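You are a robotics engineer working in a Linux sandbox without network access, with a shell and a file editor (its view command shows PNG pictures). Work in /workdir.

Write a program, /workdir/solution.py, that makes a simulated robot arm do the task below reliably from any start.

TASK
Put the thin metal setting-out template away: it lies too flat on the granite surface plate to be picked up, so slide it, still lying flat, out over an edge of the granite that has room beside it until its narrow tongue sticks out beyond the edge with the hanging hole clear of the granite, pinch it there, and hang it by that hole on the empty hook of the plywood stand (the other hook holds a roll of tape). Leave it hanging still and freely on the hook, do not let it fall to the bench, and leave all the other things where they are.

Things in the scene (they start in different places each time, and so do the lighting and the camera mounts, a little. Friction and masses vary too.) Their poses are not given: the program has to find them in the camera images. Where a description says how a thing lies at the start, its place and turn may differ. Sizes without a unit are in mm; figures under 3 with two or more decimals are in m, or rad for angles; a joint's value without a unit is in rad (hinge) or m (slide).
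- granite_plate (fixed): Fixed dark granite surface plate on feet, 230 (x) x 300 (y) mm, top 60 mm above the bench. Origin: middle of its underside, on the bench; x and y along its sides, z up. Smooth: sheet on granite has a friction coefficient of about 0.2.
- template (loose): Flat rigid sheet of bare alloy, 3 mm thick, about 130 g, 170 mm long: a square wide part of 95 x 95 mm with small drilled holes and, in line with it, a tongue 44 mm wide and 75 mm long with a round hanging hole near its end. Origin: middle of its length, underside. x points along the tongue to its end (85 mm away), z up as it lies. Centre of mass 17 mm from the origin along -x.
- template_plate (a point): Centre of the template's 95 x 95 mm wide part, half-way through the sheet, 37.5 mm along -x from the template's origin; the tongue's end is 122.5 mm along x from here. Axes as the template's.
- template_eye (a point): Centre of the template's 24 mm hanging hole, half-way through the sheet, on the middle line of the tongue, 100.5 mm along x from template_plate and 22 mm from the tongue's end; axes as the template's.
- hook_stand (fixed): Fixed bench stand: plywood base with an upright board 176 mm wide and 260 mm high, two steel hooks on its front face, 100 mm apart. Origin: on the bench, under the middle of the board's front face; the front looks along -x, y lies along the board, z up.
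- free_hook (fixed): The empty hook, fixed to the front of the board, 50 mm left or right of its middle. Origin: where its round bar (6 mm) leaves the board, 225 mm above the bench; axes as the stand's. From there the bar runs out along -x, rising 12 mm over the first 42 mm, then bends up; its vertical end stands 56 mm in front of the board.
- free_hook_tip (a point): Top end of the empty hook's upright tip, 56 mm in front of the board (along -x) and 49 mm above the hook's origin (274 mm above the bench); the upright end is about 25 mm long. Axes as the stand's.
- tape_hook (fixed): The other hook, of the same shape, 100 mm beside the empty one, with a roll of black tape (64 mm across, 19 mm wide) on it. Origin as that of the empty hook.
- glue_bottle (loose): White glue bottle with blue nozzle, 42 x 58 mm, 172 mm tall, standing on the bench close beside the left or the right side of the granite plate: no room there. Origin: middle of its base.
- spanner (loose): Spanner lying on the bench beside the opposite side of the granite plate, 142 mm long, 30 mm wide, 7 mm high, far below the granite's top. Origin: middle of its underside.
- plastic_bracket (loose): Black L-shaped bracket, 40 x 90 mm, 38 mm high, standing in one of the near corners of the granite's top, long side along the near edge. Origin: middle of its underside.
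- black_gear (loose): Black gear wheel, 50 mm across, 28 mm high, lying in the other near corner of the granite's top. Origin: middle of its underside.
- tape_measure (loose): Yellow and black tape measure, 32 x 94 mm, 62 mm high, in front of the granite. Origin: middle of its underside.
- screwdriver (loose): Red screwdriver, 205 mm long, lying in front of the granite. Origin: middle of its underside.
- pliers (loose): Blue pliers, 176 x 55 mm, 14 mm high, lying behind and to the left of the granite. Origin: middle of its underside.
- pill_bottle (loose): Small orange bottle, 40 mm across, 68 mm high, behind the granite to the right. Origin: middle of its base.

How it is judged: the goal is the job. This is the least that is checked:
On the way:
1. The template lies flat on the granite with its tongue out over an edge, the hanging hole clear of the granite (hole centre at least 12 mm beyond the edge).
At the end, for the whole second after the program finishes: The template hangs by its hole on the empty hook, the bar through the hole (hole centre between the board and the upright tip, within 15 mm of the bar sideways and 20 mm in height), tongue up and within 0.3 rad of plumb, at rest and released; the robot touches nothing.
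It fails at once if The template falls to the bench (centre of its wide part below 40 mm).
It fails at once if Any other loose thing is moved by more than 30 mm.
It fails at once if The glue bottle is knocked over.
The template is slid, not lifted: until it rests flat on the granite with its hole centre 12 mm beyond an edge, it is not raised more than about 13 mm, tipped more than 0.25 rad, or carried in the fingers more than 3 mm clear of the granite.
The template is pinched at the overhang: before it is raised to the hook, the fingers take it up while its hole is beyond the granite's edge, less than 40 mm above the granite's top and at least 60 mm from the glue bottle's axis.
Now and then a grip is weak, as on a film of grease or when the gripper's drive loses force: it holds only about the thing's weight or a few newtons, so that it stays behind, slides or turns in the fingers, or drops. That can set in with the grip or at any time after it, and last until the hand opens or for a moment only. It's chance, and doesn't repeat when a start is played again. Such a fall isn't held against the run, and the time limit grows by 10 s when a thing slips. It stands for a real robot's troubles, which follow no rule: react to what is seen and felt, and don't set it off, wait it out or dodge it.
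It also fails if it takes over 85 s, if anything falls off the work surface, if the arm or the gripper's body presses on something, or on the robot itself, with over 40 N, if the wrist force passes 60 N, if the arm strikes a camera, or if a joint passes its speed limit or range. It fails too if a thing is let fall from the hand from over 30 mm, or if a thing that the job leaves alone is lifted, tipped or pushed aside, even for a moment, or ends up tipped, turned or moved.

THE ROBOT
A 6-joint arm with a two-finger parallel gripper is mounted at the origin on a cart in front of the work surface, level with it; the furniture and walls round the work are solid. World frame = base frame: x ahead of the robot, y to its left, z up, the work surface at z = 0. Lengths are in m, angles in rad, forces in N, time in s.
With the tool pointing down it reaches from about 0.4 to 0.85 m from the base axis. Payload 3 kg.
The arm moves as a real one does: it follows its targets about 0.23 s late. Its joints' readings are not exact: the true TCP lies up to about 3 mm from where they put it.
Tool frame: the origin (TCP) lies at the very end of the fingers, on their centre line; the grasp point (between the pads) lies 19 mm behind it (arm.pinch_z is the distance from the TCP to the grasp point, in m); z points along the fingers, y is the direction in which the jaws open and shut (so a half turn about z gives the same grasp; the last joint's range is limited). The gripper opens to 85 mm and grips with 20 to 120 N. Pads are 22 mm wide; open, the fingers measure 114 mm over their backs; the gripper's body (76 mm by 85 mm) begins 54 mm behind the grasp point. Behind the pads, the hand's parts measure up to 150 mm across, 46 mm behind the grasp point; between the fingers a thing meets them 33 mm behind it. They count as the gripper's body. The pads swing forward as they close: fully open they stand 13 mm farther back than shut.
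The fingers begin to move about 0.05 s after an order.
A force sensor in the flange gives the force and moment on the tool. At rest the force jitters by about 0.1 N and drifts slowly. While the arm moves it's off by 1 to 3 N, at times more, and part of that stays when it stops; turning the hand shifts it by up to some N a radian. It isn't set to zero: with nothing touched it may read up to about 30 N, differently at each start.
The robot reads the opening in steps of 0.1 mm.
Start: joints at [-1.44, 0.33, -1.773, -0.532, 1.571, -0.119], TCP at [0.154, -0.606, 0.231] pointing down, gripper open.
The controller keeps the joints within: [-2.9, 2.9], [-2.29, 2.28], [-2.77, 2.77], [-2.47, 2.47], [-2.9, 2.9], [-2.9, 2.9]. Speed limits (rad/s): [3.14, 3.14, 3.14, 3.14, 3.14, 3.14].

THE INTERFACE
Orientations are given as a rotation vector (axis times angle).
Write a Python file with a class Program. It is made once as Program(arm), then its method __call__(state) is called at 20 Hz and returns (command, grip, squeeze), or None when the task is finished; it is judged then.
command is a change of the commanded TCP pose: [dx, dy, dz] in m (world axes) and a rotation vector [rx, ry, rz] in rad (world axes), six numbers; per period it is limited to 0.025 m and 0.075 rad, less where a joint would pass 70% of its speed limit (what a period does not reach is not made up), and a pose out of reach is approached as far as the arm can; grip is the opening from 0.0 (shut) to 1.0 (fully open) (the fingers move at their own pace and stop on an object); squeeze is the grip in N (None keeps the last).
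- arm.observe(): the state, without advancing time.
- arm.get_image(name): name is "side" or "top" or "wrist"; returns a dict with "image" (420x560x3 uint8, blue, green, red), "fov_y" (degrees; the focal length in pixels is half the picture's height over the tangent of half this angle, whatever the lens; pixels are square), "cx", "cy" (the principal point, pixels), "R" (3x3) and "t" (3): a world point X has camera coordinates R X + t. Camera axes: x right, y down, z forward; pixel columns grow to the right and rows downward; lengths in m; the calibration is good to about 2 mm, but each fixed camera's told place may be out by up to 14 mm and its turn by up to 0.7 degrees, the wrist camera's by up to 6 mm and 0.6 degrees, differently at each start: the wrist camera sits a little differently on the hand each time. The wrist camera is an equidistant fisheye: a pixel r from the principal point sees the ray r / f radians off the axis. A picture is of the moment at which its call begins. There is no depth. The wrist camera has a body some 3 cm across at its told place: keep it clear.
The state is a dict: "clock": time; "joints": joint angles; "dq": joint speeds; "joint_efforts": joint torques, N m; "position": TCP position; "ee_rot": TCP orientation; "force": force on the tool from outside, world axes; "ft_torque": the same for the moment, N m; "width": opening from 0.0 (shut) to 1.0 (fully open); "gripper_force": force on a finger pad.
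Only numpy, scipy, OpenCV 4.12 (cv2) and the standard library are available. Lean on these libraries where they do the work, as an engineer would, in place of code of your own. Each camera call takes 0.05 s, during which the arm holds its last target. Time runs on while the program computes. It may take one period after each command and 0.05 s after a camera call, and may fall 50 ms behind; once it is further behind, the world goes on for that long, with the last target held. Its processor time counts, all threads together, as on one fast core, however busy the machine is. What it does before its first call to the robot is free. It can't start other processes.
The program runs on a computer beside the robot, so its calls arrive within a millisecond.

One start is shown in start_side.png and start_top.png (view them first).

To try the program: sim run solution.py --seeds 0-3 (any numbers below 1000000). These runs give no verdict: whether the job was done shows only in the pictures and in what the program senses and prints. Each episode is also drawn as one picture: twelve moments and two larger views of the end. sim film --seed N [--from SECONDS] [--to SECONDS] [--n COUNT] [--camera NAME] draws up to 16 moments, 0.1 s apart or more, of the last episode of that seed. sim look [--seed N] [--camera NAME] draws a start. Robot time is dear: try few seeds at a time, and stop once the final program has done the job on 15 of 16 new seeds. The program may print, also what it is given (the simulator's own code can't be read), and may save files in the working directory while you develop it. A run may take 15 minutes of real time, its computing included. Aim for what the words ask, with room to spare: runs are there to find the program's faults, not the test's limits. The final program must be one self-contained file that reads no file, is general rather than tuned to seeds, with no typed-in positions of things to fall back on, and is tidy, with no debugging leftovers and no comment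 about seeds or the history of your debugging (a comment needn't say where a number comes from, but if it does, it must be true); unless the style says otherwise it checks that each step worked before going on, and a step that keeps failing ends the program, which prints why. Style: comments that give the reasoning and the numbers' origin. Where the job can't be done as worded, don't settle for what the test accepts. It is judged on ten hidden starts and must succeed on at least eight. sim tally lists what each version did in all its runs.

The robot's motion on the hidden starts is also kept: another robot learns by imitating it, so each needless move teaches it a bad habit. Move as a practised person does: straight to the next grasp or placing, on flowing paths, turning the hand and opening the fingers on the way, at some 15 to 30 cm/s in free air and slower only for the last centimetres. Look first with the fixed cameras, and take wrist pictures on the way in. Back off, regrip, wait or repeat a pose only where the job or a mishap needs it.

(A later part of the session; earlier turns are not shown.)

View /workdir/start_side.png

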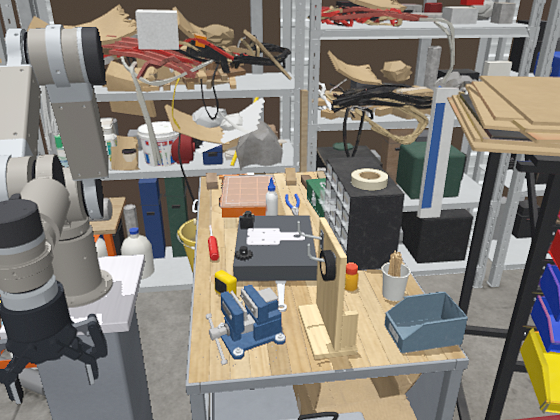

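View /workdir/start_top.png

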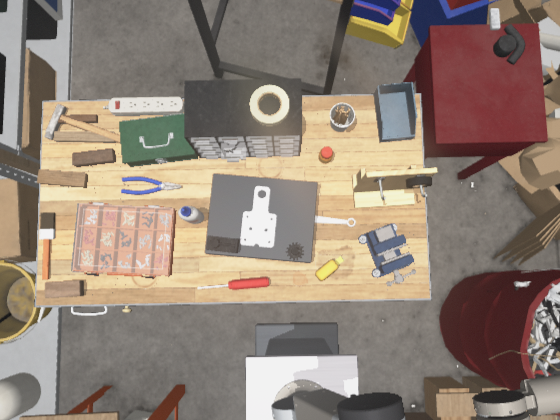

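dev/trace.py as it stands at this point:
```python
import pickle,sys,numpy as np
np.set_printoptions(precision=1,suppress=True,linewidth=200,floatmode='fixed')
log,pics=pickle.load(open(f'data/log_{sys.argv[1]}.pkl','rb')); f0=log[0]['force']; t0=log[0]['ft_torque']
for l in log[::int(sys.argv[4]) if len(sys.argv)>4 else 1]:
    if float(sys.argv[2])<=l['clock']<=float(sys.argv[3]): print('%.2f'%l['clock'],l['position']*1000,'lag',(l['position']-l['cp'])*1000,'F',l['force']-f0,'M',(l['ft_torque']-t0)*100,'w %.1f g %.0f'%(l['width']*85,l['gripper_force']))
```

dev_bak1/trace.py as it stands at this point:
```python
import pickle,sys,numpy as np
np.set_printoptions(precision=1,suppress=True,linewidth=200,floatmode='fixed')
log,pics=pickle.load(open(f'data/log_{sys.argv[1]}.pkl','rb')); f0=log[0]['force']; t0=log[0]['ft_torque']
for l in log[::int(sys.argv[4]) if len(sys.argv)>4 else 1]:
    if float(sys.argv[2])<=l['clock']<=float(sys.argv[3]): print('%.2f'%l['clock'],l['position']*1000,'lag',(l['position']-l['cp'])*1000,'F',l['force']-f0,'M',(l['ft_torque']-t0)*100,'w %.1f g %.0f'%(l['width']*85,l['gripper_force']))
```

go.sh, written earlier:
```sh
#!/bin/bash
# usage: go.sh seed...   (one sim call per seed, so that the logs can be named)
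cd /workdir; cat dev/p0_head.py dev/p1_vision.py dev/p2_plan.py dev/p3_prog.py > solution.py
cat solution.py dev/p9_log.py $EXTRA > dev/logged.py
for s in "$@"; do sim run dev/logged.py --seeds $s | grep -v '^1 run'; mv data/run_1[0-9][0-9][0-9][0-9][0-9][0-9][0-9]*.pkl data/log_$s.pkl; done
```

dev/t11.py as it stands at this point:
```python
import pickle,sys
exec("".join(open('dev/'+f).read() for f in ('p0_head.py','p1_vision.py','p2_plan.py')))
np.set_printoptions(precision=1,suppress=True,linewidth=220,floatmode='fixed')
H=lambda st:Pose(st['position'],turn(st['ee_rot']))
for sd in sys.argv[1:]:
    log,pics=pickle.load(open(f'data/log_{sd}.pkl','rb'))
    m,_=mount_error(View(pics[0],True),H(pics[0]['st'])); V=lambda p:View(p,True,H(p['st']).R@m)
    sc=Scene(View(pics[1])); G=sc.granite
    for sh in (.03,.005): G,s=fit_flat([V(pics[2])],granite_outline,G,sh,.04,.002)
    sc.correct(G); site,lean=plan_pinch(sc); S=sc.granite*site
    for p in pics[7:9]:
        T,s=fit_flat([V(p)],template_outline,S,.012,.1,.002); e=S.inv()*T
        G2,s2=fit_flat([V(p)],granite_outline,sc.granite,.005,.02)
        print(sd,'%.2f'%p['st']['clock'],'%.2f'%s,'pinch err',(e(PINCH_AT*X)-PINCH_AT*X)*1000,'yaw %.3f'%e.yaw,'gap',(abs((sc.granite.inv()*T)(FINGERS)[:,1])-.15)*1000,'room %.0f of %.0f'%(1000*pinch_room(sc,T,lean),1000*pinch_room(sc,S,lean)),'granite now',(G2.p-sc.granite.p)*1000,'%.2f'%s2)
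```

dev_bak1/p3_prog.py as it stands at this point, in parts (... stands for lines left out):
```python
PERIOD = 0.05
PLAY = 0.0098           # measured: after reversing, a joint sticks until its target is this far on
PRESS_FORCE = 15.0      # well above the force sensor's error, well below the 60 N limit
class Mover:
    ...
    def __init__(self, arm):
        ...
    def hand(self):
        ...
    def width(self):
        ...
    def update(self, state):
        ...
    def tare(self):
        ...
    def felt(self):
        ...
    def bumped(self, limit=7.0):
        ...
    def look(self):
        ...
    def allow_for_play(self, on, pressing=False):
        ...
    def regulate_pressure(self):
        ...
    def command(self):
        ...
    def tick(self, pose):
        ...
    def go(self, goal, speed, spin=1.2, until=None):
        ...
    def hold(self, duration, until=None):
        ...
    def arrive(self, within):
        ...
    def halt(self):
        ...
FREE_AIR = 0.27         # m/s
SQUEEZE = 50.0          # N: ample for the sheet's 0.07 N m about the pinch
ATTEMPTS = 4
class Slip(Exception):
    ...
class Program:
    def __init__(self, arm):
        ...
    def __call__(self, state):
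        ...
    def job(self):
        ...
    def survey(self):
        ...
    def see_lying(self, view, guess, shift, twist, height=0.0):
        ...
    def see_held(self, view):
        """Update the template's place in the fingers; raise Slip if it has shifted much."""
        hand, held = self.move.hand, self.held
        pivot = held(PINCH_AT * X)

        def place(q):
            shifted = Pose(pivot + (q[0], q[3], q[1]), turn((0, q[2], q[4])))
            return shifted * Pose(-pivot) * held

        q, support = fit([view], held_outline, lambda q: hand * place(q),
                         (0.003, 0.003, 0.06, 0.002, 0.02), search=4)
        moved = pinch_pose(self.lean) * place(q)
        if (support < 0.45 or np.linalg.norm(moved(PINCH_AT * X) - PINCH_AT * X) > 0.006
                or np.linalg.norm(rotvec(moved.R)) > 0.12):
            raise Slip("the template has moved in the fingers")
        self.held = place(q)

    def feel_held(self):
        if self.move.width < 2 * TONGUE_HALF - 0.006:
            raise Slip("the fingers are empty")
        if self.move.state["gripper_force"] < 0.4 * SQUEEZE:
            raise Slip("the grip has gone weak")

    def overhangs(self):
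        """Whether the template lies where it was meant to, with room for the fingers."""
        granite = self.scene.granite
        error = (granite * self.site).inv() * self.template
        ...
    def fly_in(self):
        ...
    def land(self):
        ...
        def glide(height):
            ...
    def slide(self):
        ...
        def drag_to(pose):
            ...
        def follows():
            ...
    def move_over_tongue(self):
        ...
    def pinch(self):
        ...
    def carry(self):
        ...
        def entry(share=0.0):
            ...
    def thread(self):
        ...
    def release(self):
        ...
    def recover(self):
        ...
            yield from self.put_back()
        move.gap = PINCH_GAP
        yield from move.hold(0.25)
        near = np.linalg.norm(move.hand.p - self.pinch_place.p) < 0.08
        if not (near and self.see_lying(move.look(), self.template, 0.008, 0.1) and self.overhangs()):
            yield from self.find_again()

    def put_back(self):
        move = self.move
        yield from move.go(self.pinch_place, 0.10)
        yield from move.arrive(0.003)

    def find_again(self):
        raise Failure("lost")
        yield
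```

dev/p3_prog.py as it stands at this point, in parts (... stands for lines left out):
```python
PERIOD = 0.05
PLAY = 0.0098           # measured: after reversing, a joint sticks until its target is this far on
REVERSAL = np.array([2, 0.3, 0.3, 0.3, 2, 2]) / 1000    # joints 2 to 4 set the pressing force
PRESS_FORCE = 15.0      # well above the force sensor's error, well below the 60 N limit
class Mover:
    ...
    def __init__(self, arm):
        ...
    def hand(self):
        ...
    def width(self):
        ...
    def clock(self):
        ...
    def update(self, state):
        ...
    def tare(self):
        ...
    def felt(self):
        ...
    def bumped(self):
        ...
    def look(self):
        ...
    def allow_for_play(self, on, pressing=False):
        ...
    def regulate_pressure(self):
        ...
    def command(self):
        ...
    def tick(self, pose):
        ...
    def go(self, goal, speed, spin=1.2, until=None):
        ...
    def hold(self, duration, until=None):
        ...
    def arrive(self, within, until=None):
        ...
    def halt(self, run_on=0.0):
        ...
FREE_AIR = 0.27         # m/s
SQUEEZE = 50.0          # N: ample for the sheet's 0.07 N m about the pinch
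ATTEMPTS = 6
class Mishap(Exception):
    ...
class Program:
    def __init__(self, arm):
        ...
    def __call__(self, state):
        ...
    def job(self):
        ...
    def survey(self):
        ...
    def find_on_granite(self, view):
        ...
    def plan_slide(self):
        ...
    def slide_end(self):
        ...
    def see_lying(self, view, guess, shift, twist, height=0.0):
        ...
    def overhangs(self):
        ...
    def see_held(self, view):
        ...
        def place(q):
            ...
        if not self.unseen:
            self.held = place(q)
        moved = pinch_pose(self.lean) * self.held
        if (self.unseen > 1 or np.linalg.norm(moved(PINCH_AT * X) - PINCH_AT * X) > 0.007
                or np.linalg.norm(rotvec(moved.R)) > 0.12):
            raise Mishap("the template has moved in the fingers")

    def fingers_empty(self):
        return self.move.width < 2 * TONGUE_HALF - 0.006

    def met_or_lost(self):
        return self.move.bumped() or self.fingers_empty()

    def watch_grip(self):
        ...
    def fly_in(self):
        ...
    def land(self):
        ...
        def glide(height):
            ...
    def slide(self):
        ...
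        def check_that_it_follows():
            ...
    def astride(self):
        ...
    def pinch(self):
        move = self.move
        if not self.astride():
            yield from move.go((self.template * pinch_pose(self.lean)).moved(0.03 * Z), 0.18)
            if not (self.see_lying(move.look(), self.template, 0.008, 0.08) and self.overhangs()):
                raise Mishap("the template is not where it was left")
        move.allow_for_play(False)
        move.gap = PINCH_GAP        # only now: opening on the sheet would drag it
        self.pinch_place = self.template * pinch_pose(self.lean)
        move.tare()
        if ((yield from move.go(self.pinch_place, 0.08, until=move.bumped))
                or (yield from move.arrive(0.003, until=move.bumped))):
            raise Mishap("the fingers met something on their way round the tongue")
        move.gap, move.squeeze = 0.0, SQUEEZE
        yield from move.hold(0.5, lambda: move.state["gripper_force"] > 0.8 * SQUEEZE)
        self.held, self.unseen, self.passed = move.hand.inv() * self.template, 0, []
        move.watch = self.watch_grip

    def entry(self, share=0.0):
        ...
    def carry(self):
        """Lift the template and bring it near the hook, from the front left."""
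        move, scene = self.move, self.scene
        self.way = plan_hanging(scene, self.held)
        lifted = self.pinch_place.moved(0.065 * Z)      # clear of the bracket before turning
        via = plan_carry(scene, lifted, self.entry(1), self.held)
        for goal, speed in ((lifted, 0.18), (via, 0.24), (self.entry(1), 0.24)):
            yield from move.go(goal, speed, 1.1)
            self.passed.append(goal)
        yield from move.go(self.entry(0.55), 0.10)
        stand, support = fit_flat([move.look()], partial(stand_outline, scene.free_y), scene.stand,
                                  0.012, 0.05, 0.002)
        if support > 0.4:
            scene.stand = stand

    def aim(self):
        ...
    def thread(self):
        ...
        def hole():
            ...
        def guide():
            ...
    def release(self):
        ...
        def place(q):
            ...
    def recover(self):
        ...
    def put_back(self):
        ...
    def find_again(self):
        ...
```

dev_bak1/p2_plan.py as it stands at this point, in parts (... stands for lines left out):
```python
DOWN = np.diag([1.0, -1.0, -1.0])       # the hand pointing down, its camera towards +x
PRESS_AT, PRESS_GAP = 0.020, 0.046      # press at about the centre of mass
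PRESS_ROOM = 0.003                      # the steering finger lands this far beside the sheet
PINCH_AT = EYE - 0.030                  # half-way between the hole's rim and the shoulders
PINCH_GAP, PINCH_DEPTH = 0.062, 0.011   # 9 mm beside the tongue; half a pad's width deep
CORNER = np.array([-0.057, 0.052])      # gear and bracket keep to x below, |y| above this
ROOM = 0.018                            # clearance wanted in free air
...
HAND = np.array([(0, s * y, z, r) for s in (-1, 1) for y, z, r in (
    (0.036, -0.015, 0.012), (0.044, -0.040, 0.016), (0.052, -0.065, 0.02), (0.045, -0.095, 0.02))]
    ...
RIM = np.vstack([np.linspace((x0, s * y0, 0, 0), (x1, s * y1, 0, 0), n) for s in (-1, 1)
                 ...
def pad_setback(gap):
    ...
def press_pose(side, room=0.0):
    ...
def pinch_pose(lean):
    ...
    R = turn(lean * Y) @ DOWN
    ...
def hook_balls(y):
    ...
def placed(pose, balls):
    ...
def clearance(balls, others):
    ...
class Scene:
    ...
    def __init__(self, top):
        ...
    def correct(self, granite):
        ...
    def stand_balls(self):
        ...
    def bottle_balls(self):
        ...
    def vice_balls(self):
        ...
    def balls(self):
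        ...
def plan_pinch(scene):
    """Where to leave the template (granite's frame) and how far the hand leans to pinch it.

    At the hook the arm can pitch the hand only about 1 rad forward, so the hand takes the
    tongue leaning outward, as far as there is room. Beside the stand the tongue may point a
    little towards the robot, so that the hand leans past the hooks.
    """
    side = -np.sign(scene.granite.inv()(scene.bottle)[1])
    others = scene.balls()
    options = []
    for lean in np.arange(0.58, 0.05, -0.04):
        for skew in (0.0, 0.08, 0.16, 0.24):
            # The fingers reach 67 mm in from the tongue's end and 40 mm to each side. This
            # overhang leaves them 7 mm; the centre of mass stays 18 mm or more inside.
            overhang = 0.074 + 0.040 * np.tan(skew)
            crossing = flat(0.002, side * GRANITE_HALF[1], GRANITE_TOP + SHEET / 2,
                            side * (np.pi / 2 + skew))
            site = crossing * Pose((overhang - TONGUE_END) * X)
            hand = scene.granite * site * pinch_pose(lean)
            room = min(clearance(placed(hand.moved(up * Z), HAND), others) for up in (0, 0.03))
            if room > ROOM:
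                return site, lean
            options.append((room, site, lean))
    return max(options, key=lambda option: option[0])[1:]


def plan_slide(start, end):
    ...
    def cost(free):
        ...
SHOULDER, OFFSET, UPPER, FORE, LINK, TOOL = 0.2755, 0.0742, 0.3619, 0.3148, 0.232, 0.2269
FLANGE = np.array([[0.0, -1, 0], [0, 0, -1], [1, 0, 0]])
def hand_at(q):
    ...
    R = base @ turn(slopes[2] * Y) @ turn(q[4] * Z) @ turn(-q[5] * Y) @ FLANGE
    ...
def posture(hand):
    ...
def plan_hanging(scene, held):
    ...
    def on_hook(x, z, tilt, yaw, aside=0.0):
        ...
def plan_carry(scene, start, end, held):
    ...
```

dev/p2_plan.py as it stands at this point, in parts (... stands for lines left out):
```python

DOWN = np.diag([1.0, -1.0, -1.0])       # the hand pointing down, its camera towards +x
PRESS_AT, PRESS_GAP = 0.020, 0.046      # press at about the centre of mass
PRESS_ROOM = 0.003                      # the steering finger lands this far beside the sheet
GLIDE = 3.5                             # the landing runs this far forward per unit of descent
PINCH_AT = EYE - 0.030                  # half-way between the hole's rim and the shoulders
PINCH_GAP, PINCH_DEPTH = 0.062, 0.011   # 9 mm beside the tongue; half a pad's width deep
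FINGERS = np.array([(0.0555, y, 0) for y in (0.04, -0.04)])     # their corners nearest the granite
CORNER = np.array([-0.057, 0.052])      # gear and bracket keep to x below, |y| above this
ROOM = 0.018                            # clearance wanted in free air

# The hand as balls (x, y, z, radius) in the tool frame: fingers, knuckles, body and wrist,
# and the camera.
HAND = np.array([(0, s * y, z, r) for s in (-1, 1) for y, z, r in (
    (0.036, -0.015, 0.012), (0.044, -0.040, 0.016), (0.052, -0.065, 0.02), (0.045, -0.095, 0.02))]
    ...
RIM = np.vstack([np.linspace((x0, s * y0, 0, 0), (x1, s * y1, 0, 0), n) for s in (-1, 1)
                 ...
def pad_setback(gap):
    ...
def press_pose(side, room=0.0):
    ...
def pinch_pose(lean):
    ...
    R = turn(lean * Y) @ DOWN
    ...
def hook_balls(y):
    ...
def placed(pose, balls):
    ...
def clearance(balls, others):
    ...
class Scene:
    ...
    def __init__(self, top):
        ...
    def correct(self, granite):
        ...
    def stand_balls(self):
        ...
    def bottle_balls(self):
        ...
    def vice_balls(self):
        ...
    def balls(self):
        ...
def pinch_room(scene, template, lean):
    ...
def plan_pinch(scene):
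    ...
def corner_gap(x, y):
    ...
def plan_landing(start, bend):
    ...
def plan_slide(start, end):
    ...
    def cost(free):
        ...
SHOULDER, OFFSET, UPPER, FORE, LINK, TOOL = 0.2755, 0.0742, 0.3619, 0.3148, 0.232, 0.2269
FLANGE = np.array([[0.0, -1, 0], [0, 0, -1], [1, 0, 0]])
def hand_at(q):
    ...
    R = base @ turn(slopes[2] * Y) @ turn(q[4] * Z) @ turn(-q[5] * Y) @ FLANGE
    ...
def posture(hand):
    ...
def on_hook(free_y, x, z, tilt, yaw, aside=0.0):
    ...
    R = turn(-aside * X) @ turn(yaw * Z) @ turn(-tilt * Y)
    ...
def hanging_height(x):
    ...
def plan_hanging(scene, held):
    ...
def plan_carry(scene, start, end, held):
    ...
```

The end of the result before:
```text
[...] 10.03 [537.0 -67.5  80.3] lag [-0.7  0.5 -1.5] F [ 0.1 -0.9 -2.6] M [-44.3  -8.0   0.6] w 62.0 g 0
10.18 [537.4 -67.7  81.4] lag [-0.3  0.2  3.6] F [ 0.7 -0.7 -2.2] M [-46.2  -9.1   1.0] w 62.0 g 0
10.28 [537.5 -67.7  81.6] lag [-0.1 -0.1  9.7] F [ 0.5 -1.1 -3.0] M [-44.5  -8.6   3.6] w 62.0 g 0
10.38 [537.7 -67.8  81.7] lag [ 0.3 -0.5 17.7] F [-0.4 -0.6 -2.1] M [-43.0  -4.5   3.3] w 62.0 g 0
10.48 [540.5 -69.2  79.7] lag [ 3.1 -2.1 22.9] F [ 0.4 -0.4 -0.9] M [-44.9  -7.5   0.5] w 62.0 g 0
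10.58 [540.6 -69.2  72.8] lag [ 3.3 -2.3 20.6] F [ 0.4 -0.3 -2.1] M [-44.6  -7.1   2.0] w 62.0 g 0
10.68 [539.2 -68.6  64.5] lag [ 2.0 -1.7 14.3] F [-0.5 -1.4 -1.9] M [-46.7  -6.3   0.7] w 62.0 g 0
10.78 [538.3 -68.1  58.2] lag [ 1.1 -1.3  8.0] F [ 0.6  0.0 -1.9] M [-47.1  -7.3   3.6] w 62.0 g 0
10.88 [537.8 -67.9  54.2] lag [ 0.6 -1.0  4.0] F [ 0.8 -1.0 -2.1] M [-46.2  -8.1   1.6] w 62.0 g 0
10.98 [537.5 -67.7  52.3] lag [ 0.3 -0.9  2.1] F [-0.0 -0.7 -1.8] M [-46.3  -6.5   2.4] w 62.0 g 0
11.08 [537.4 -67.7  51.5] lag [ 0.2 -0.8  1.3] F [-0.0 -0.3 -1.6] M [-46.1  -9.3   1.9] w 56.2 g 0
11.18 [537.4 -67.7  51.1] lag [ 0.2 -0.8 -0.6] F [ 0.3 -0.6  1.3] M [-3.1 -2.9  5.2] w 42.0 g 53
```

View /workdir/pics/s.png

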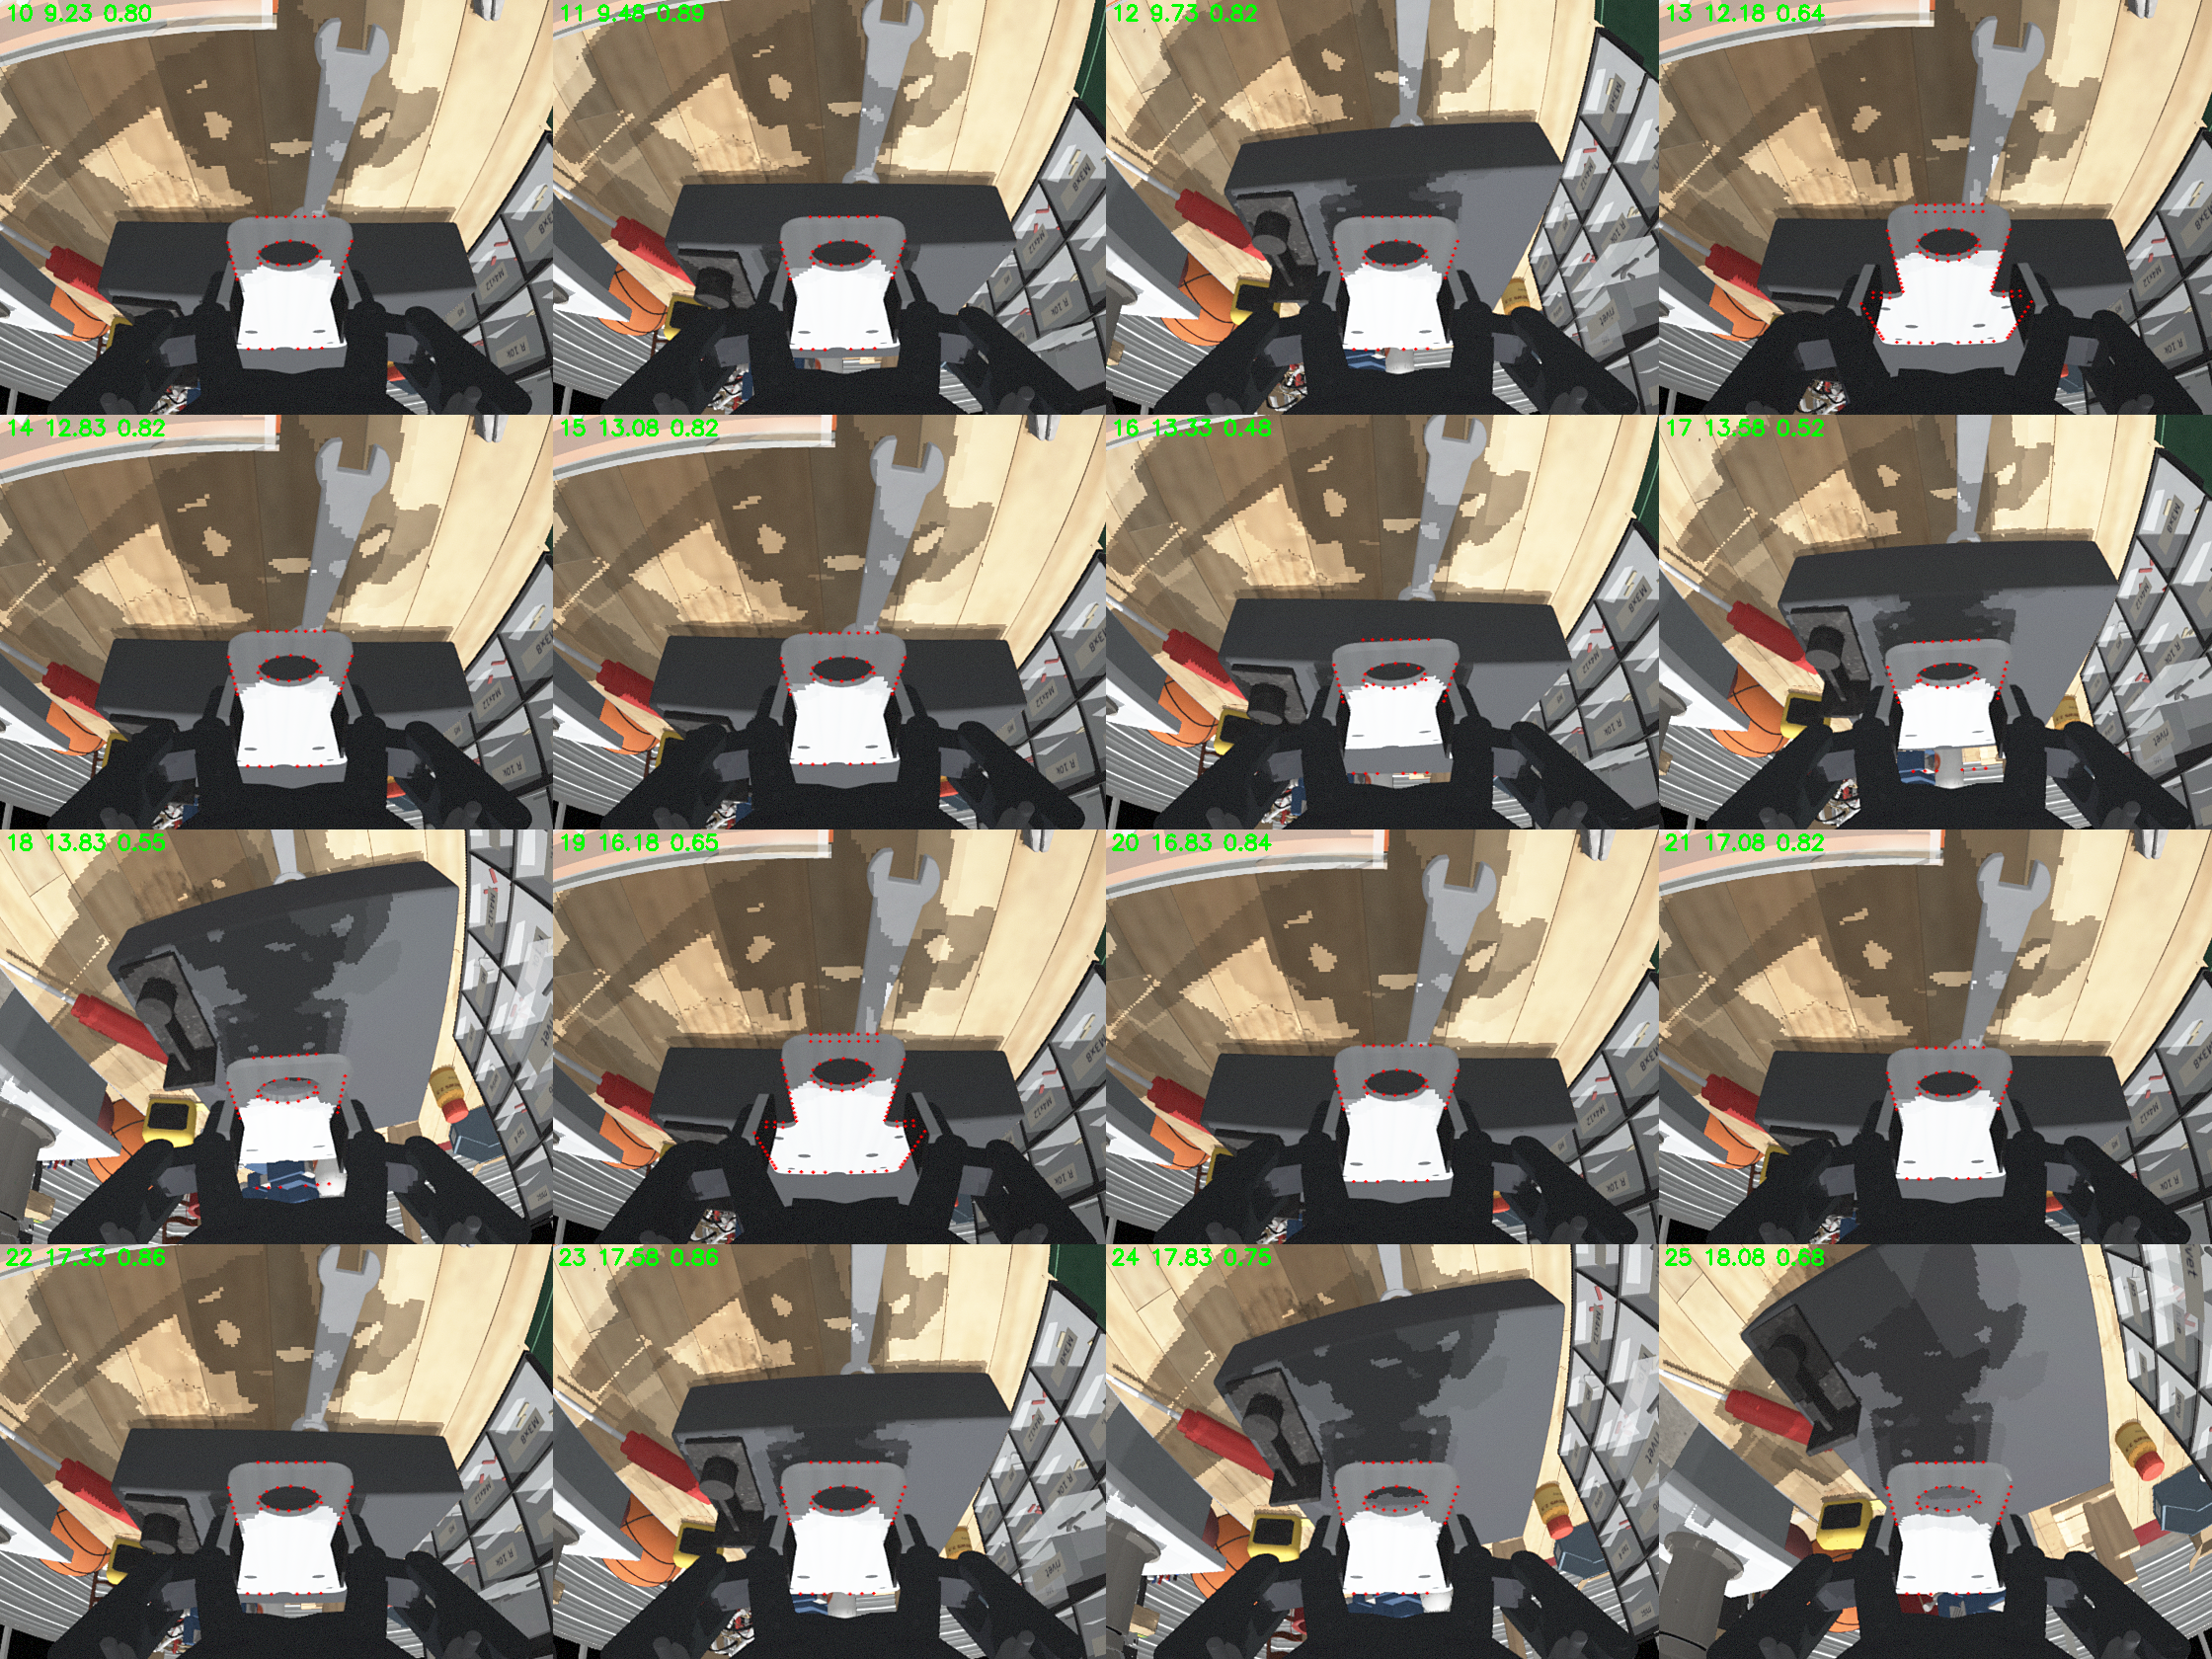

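```bash
cd /workdir && cp data/log_7.pkl data/log_7slip.pkl && cat > dev/t12.py <<'EOF'
import pickle,sys,time
exec("".join(open('dev/'+f).read() for f in ('p0_head.py','p1_vision.py','p2_plan.py')))
np.set_printoptions(precision=1,suppress=True,linewidth=200)
H=lambda p:Pose(p['st']['position'],turn(p['st']['ee_rot']))
for sd,lean in (('7slip',.58),('0',.58),('1',.58),('131',.58),('138',.58),('3',.18),('2',.26),('134',.26),('121',.38)):
  log,pics=pickle.load(open(f'data/log_{sd}.pkl','rb'))
  m,_=mount_error(View(pics[0],True),H(pics[0])); V=lambda p:View(p,True,H(p).R@m)
  for sp,se in (((.003,.003,.06,.002,.02),4),((.004,.004,.2,.002,.02),7)):
    held=pinch_pose(lean).inv(); R=[]; last=0
    for p in pics:
      if p['st']['gripper_force']<40: continue
      if p['st']['clock']-last>1: held=pinch_pose(lean).inv()
      last=p['st']['clock']; v=V(p); t=time.process_time()
      pv=held(PINCH_AT*X); pl=lambda q:Pose(pv+(q[0],q[3],q[1]),turn((0,q[2],q[4])))*Pose(-pv)*held
      q,s=fit([v],held_outline,lambda q:H(p)*pl(q),sp,se)
      if s>.52: held=pl(q)
      mv=pinch_pose(lean)*held; R.append((s*100,1000*np.linalg.norm(mv(PINCH_AT*X)-PINCH_AT*X),1000*rotvec(mv.R)[1],1000*(time.process_time()-t),*(1000*mv(EYE*X))))
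    R=np.array(R)
    if sd=='7slip': print(R[:12,:3].T)
    else: print(sd,se,'min sup %.0f max shift %.1f max rot %.0f ms %.0f'%(R[:,0].min(),R[:,1].max(),abs(R[:,2]).max(),R[:,3].mean()),'eye sd',R[1:,4:].std(0))
EOF
OMP_NUM_THREADS=1 python3 dev/t12.py
```

```text
[[81.8 79.5 88.6 81.8 81.8 81.8 47.7 50.  45.5 84.1 81.8 86.4]
 [ 1.5  1.5  1.6  1.6  1.2  1.4  1.4  1.4  1.4  1.2  1.4  1.5]
 [20.5  4.9  7.9  9.  19.9  5.5  5.5  5.5  5.5 23.5  5.4  7.3]]
[[ 81.8  79.5  88.6  81.8  81.8  79.5  77.3  68.2  70.5  84.1  81.8  86.4]
 [  1.5   1.5   1.6   1.6   1.3   1.4   3.1   3.7   3.9   1.3   1.4   1.5]
 [ 20.6   4.8   7.9   9.1  19.9   5.4 -99.8 -93.8 -97.5  23.6   5.4   7.3]]
0 4 min sup 68 max shift 1.7 max rot 16 ms 6 eye sd [0.2 0.  0.1]
0 7 min sup 68 max shift 1.7 max rot 17 ms 8 eye sd [0.2 0.  0.1]
1 4 min sup 77 max shift 3.7 max rot 15 ms 6 eye sd [0.2 0.1 0.2]
1 7 min sup 77 max shift 3.6 max rot 15 ms 7 eye sd [0.2 0.1 0.2]
131 4 min sup 86 max shift 3.6 max rot 16 ms 6 eye sd [0.1 0.  0.1]
131 7 min sup 86 max shift 3.6 max rot 16 ms 7 eye sd [0.1 0.  0.1]
138 4 min sup 55 max shift 2.3 max rot 10 ms 6 eye sd [0.2 0.  0.1]
138 7 min sup 55 max shift 2.3 max rot 10 ms 7 eye sd [0.2 0.  0.1]
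3 4 min sup 59 max shift 4.3 max rot 65 ms 6 eye sd [0.3 0.  0.2]
3 7 min sup 59 max shift 4.6 max rot 64 ms 8 eye sd [0.2 0.  0.2]
2 4 min sup 70 max shift 3.2 max rot 42 ms 6 eye sd [0.3 0.  0.2]
2 7 min sup 70 max shift 3.3 max rot 44 ms 7 eye sd [0.3 0.  0.2]
134 4 min sup 64 max shift 3.8 max rot 53 ms 6 eye sd [0.1 0.  0.1]
134 7 min sup 66 max shift 4.5 max rot 82 ms 7 eye sd [0.3 0.  0.2]
121 4 min sup 52 max shift 4.0 max rot 53 ms 7 eye sd [0.1 0.  0.2]
121 7 min sup 50 max shift 3.9 max rot 41 ms 7 eye sd [0.2 0.  0.2]
```

```bash
cd /workdir && python3 - <<'EOF'
p=open('dev/p3_prog.py').read()
old=p[p.index('        q, support = fit([view], held_outline'):p.index('    def fingers_empty')]
p=p.replace(old,'''        q, support = fit([view], held_outline, lambda q: hand * place(q),
                         (0.004, 0.004, 0.2, 0.002, 0.02))
        # One or two poor pictures may be the background's doing.
        self.unseen = 0 if support > 0.45 else self.unseen + 1
        if not self.unseen:
            self.held = place(q)
        # A small slip is allowed for, unless the droop would bring the hook's tip to the palm.
        moved = pinch_pose(self.lean) * self.held
        if (self.unseen > 2 or np.linalg.norm(moved(PINCH_AT * X) - PINCH_AT * X) > 0.008
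                or np.linalg.norm(rotvec(moved.R)) > min(0.2, MAX_LEAN + 0.12 - self.lean)):
            raise Mishap("the template has moved in the fingers")

''')
p=p.replace("self.held, self.unseen, self.passed = move.hand.inv() * self.template, 0, []","self.held, self.unseen, self.route = move.hand.inv() * self.template, 0, []")
p=p.replace('''        via = plan_carry(scene, lifted, self.entry(1), self.held)
        for goal, speed in ((lifted, 0.18), (via, 0.24), (self.entry(1), 0.24)):
            yield from move.go(goal, speed, 1.1)
            self.passed.append(goal)
''','''        self.route = [lifted, plan_carry(scene, lifted, self.entry(1), self.held), self.entry(1)]
        for goal, speed in zip(self.route, (0.18, 0.24, 0.24)):
            yield from move.go(goal, speed, 1.1)
''')
old=p[p.index('    def put_back(self):'):p.index('    def find_again')]
p=p.replace(old,'''    def put_back(self):
        """Return the way it came, 60 mm higher as the sheet may droop, and lay it down."""
        move, place, here = self.move, self.pinch_place, self.move.trail[-1]
        way = [pose.moved(0.06 * Z) for pose in reversed(self.route)
               if np.linalg.norm(pose.p - place.p) + 0.03 < np.linalg.norm(here.p - place.p)]
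        if way:
            way = [here.moved(0.03 * Z), *way, place.moved(0.07 * Z)]
        for goal in way + [place.moved(0.03 * Z)]:
            if (yield from move.go(goal, 0.2, until=self.fingers_empty)):
                return move.halt(0.5)
        move.tare()

        def down():
            """A drooping sheet lands end first and turns flat in the fingers, at about 4 N."""
            return move.felt()[2] > 10 or self.fingers_empty()

        # It may have slid down the pads, so the hand stops short of where it took it.
        if ((yield from move.go(place.moved(0.005 * Z), 0.05, until=down))
                or (yield from move.arrive(0.003, until=down))):
            move.halt()

''')
open('dev/p3_prog.py','w').write(p)
p=open('dev/p2_plan.py').read()
p=p.replace("np.arange(0.58, 0.05, -0.04)","np.arange(MAX_LEAN, 0.05, -0.04)")
p=p.replace("FINGERS = np","MAX_LEAN = 0.58                         # leaves 5 mm between the hook's tip and the hand's body\nFINGERS = np")
open('dev/p2_plan.py','w').write(p)
EOF
mk(){ (echo "DELAY,TICKS,GAP=$1,[$2],$3"; cat dev/inj.tmpl) > dev/inj.py; }
mk 1.0 2 44; EXTRA=dev/inj.py bash dev/go.sh 6 | grep -v "held.* 0\.[6-9]"
mk 4.2 8 46; EXTRA=dev/inj.py bash dev/go.sh 8 | grep -v "held.* 0\.[6-9]"
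```

```text
seed 6: ran (26.98 s, 0.08 s of it while the program computed)
  peaks (forces smoothed over 0.04 s; joint_speed as a share of its limit): {'wrist_N': 22.83, 'joint_speed': 0.39}
  printed:
    0.00 pad [ 1.3  3.  -5.9] 0.96
    2.98 granite [-1.8  3.8 -3.7 -0.3] 0.98
    2.98 granite [-0.  0.  0. -0.] 0.98
    2.98 template [-0.7 -0.6 -2.6 -1. ] 1.00
    3.38 template [ 0.9 -0.2  1.2  0. ] 0.99
    5.48 template [ 0.8 -0.2  1.7  0. ] 0.87
    5.93 template [ 0.7  0.1 -5.6  0. ] 0.85
    6.43 template [ 0.4  0.5 -8.3  0. ] 0.90
    7.28 template [ 0.2  0.5 -7.6  0. ] 0.78
    7.98 template [-1.1  1.6 12.6  0. ] 0.81
    inject 10.0333
    inject 10.0833
    At 10.2 s the grip is weak.
    10.63 template [-14.1   8.3 137.6   0. ] 0.19
    11.88 template [ -1.4  -1.1 -11.4   0. ] 1.00
    12.88 template [ 0.9 -0.5  0.  -1. ] 1.00
    14.63 template [0.5 0.3 4.2 0. ] 0.82
    14.98 template [0.5 0.4 2.8 0. ] 0.84
    15.43 template [0.5 0.6 4.4 0. ] 0.84
    16.18 template [0.5 0.5 3.9 0. ] 0.70
    16.88 template [-2.6  2.1  5.9  0. ] 0.78
    20.73 stand [-1.2  0.3  1.9 -1.9] 0.92
    21.13 hooks [-0.4 -0.1  0.2  0.6] 0.94
    25.18 template [ 15.7  -1.4 -14.6   0.1  -2.7  10.4] 0.80
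    25.33 template [15.8 -1.5 -8.7 -0.1 -2.  24.4] 0.75
    25.48 template [15.8 -1.5 -8.  -0.1 -2.5 25.4] 0.75
    25.63 template [15.7 -1.4 -7.8 -0.1 -1.8 25.2] 0.75
    The template hangs still on the hook.
    lean 0.58 side 1
seed 6 drawn, picture: /workdir/pics/film_32_6.png
seed 8: ran (18.49 s, 0.09 s of it while the program computed)
  peaks (forces smoothed over 0.04 s; joint_speed as a share of its limit): {'wrist_N': 31.94, 'joint_speed': 0.37}
  printed:
    0.00 pad [-0.2 -1.1 -3.3] 0.95
    3.24 granite [-0.7  3.8 -1.5 -1.6] 0.98
    3.24 granite [-0.   0.   0.1 -0. ] 0.98
    3.24 template [-0.5  0.   2.2 -0.9] 0.95
    3.64 template [ 0.1  0.   0.4 -0.5] 0.99
    5.74 template [ 0.4  0.5 -0.3  0. ] 0.77
    6.49 template [ 0.5 -0.1  9.4  0. ] 0.82
    7.09 template [ 0.3 -0.4 12.3  0. ] 0.85
    7.99 template [ 0.  -0.5  9.5  0. ] 0.74
    8.69 template [ -1.3  -1.8 -14.7   0. ] 0.77
    At 10.1 s the grip is weak.
    10.44 template [-1.8  1.4 -3.3  0. ] 0.76
    13.69 stand [-0.7  3.   8.2 -1.3] 0.81
    inject 14.0917
    14.14 hooks [-0.2 -0.5 -8.9 -0.4] 0.96
    inject 14.1417
    At 14.2 s the grip is weak.
    inject 14.2417
    inject 14.2917
    inject 14.3417
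    inject 14.3917
    inject 14.4417
    inject 14.4917
    17.14 template [ 1.3  0.2 23.3  0. ] 0.15
    Stopped: the template is no longer lying flat on the granite
    lean 0.58 side -1
seed 8 drawn, picture: /workdir/pics/film_33_8.png
```

View /workdir/pics/film_33_8.png

View /workdir/pics/film_32_6.png

```bash
cd /workdir && python3 dev/trace.py 8 9.6 11.8 1 | cut -c1-140
```

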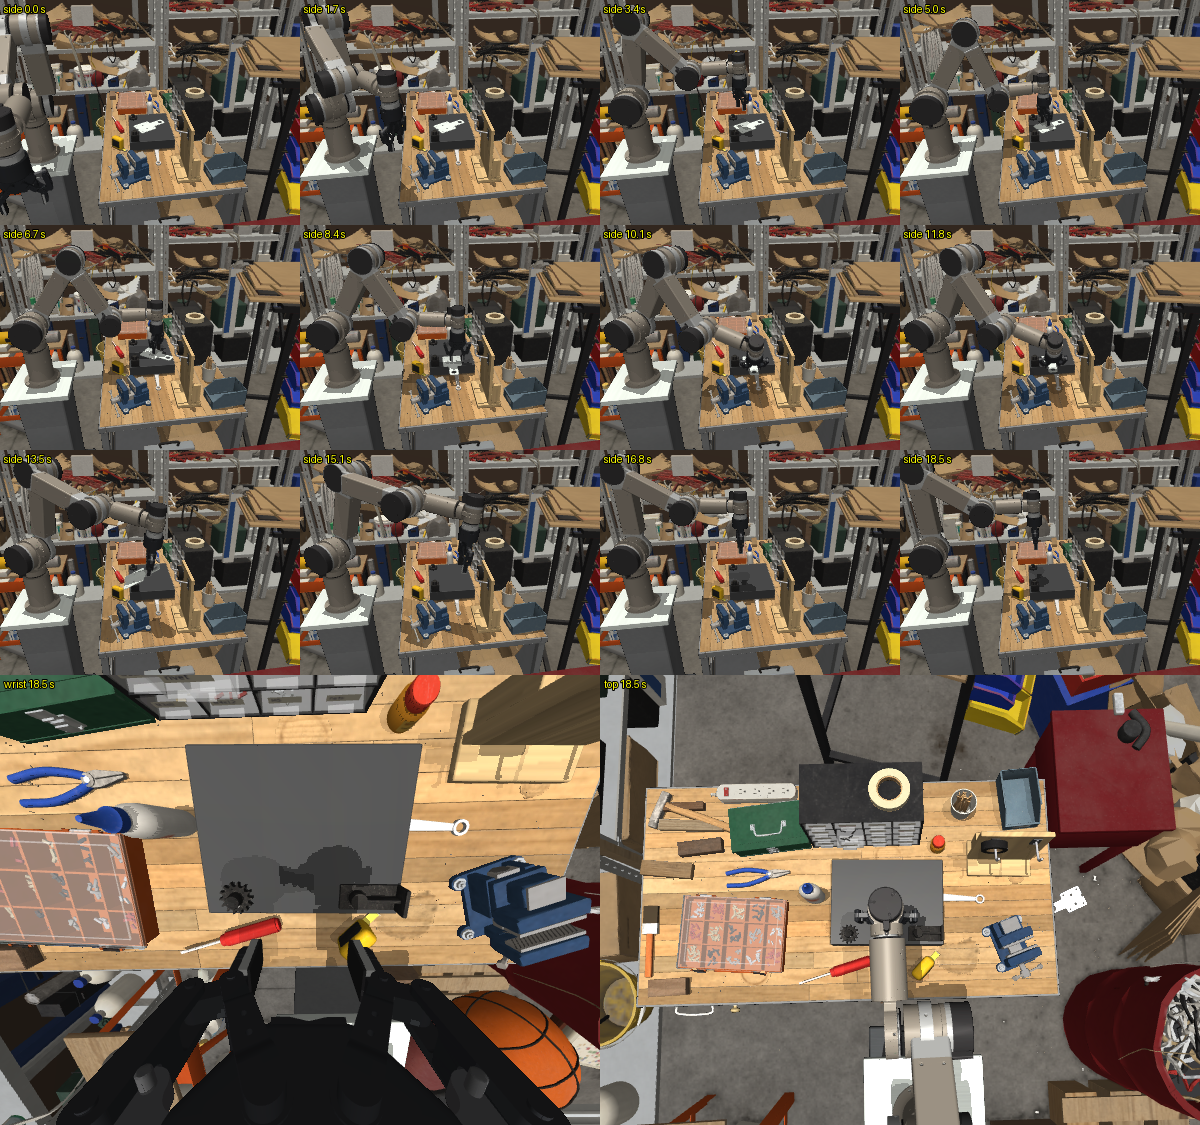

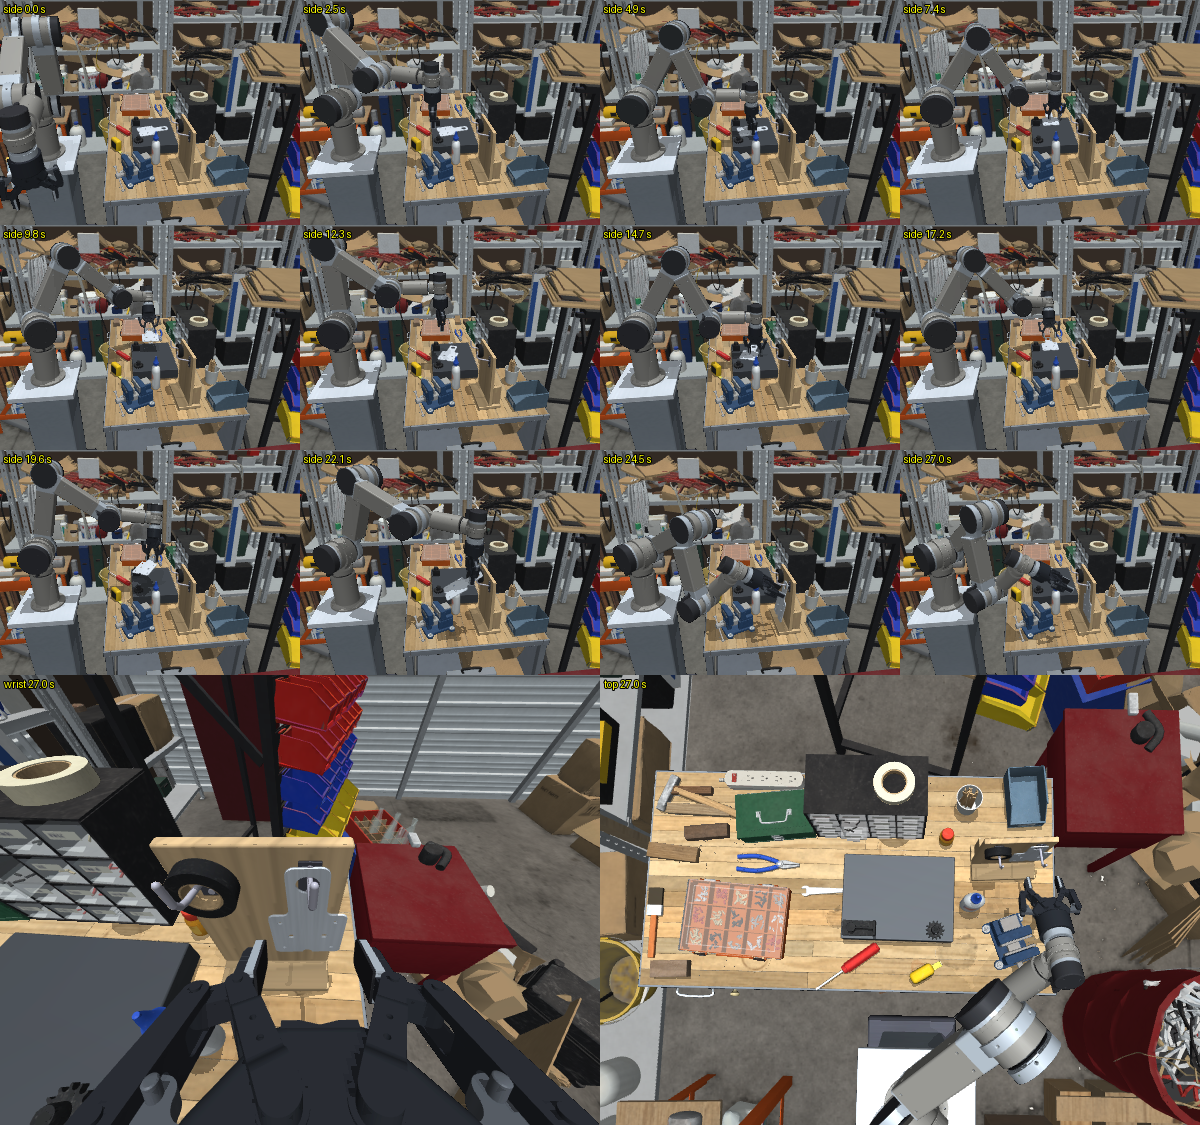

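```text
9.64 [559.8 -87.7  52.6] lag [ 1.4 -0.8  2.4] F [-1.1  1.4 -1.7] M [-43.1  -2.1   3.3] w 62.0 g 0
9.69 [560.0 -87.8  52.4] lag [ 1.5 -0.9  2.2] F [-0.6  1.2 -1.5] M [-41.9  -0.3   0.5] w 62.0 g 0
9.74 [560.0 -87.9  52.3] lag [ 1.6 -1.0  2.1] F [-0.7  1.5 -1.6] M [-42.1  -0.0   1.0] w 56.2 g 0
9.79 [560.1 -88.0  52.2] lag [ 1.7 -1.0  2.0] F [-0.5  0.9 -1.1] M [-39.7  -1.1   0.3] w 48.9 g 0
9.84 [560.0 -87.9  52.1] lag [ 1.6 -1.0  0.3] F [-0.1  0.9  2.3] M [-2.7 -5.1  0.6] w 41.9 g 52
9.89 [559.9 -87.7  52.0] lag [ 1.5 -0.8 -7.4] F [0.1 0.3 2.9] M [ -3.4 -11.1  -5.6] w 41.9 g 50
9.99 [559.6 -87.5  51.8] lag [  1.2  -0.6 -13.8] F [0.3 0.3 4.2] M [ 17.8 -20.3 -13.4] w 41.9 g 50
10.04 [559.5 -87.5  51.8] lag [  1.1  -0.5 -21.6] F [-1.2  1.4 -2.2] M [-35.1  -8.8   1.0] w 41.9 g 51
10.09 [559.5 -87.5  52.2] lag [  1.1  -0.5 -30.5] F [-0.2  1.1 -2.5] M [-51.4 -10.8  -1.0] w 41.9 g 51
10.14 [558.6 -87.0  54.2] lag [  0.1  -0.0 -14.2] F [-0.1  0.7 -3.1] M [-55.0  -1.1  -0.4] w 43.4 g 12
10.19 [557.4 -86.4  58.1] lag [ -1.1   0.6 -10.3] F [-0.8  1.0 -3.8] M [-51.7  -1.0  -0.8] w 43.5 g 8
10.24 [556.6 -85.9  62.6] lag [-1.9  1.0 -5.8] F [-0.1  1.1 -1.1] M [-38.5  -0.9   1.1] w 49.4 g 0
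10.29 [556.4 -85.8  65.2] lag [-2.1  1.2 -3.3] F [-0.8  1.2 -0.8] M [-40.0  -0.6   1.8] w 56.6 g 0
10.34 [556.3 -85.7  66.2] lag [-2.2  1.2 -2.2] F [-0.3  0.5 -2.2] M [-41.2  -0.1   0.4] w 61.7 g 0
10.39 [556.2 -85.7  66.6] lag [-2.3  1.2 -1.8] F [-0.6  1.0 -2.5] M [-42.7   0.1   0.3] w 62.0 g 0
10.44 [556.5 -85.8  67.0] lag [-1.8  1.0  0.3] F [-1.0  0.7 -2.2] M [-42.1   1.0   3.7] w 62.0 g 0
10.54 [557.5 -86.4  67.9] lag [-0.6  0.3  3.1] F [-0.7  1.1 -2.0] M [-43.0  -2.0   0.8] w 62.0 g 0
10.59 [557.7 -86.5  68.1] lag [-0.1 -0.0  5.8] F [-0.7  1.0 -1.9] M [-44.1  -1.5   1.6] w 62.0 g 0
10.64 [557.7 -86.5  68.2] lag [ 0.3 -0.3  8.8] F [-0.5  0.8 -1.8] M [-42.3  -1.9   0.8] w 62.0 g 0
10.69 [557.7 -86.5  68.2] lag [ 0.6 -0.5 11.9] F [-1.0  1.4 -1.9] M [-43.5  -2.0   1.9] w 62.0 g 0
10.74 [557.9 -86.6  68.3] lag [ 1.1 -0.8 14.4] F [-0.9  0.9 -1.9] M [-41.7   4.1   5.3] w 62.0 g 0
10.79 [559.1 -87.2  68.1] lag [ 2.4 -1.6 16.0] F [-0.6  1.2 -1.2] M [-40.6  -0.8   3.0] w 62.0 g 0
10.84 [560.1 -87.8  66.8] lag [ 3.6 -2.2 16.0] F [-0.9  0.3 -1.3] M [-40.2  -0.3   0.8] w 62.0 g 0
10.89 [560.8 -88.2  64.8] lag [ 4.4 -2.7 14.6] F [-0.3  0.1 -0.9] M [-41.0  -3.8  -0.4] w 62.0 g 0
10.94 [560.3 -87.9  62.0] lag [ 3.9 -2.4 11.8] F [-1.2  1.0 -1.1] M [-42.0  -1.2   1.3] w 62.0 g 0
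10.99 [559.4 -87.4  59.1] lag [ 3.0 -1.9  8.9] F [-0.5  1.8 -1.3] M [-42.0  -0.8   2.5] w 62.0 g 0
11.04 [558.7 -87.0  56.7] lag [ 2.2 -1.5  6.5] F [-1.1  1.1 -1.7] M [-43.2  -1.3   1.2] w 62.0 g 0
11.09 [558.1 -86.7  54.9] lag [ 1.7 -1.2  4.7] F [-0.5  1.1 -2.2] M [-44.4   0.3   2.6] w 62.0 g 0
11.14 [557.7 -86.5  53.6] lag [ 1.3 -1.0  3.5] F [-0.6  1.2 -2.6] M [-44.4   0.3   0.5] w 62.0 g 0
11.19 [557.4 -86.3  52.8] lag [ 1.0 -0.8  2.6] F [-0.8  1.4 -1.8] M [-43.2   0.3   1.6] w 62.0 g 0
11.24 [557.2 -86.2  52.2] lag [ 0.7 -0.7  2.0] F [-0.6  1.4 -2.1] M [-42.3  -0.8   0.6] w 62.0 g 0
11.29 [557.0 -86.1  51.8] lag [ 0.6 -0.6  1.6] F [-0.5  1.4 -1.7] M [-42.3  -1.1  -0.5] w 56.2 g 0
11.34 [556.9 -86.1  51.5] lag [ 0.5 -0.6  1.3] F [-0.2  0.9 -1.6] M [-41.7  -1.6  -0.5] w 48.9 g 0
11.39 [556.8 -86.0  51.3] lag [ 0.4 -0.5 -0.4] F [-0.3  1.0  1.0] M [-1.0 -1.3  2.7] w 42.0 g 53
11.44 [556.9 -86.1  51.4] lag [ 0.5 -0.6 -8.1] F [-1.4  1.4  1.8] M [ 4.3 12.1 14.4] w 41.9 g 50
11.54 [556.9 -86.1  51.3] lag [  0.5  -0.6 -14.3] F [-0.5  0.8  1.7] M [ 0.9 -1.8  4.8] w 41.9 g 50
11.59 [556.9 -86.1  51.3] lag [  0.4  -0.6 -22.1] F [-0.7  1.1 -1.5] M [-41.7  -1.9  -0.8] w 41.9 g 51
11.64 [556.8 -86.0  51.8] lag [  0.4  -0.5 -30.9] F [ 0.5  0.5 -2.8] M [-50.3  -9.9  -5.6] w 41.9 g 51
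11.69 [555.9 -85.6  53.9] lag [  0.1   0.7 -46.7] F [-1.0  0.6 -3.6] M [-54.9  -1.5   0.6] w 43.0 g 24
11.79 [553.8 -84.4  62.6] lag [ -0.6   3.4 -45.8] F [-0.5  0.3 -2.8] M [-63.7   1.5   2.2] w 41.9 g 51
```

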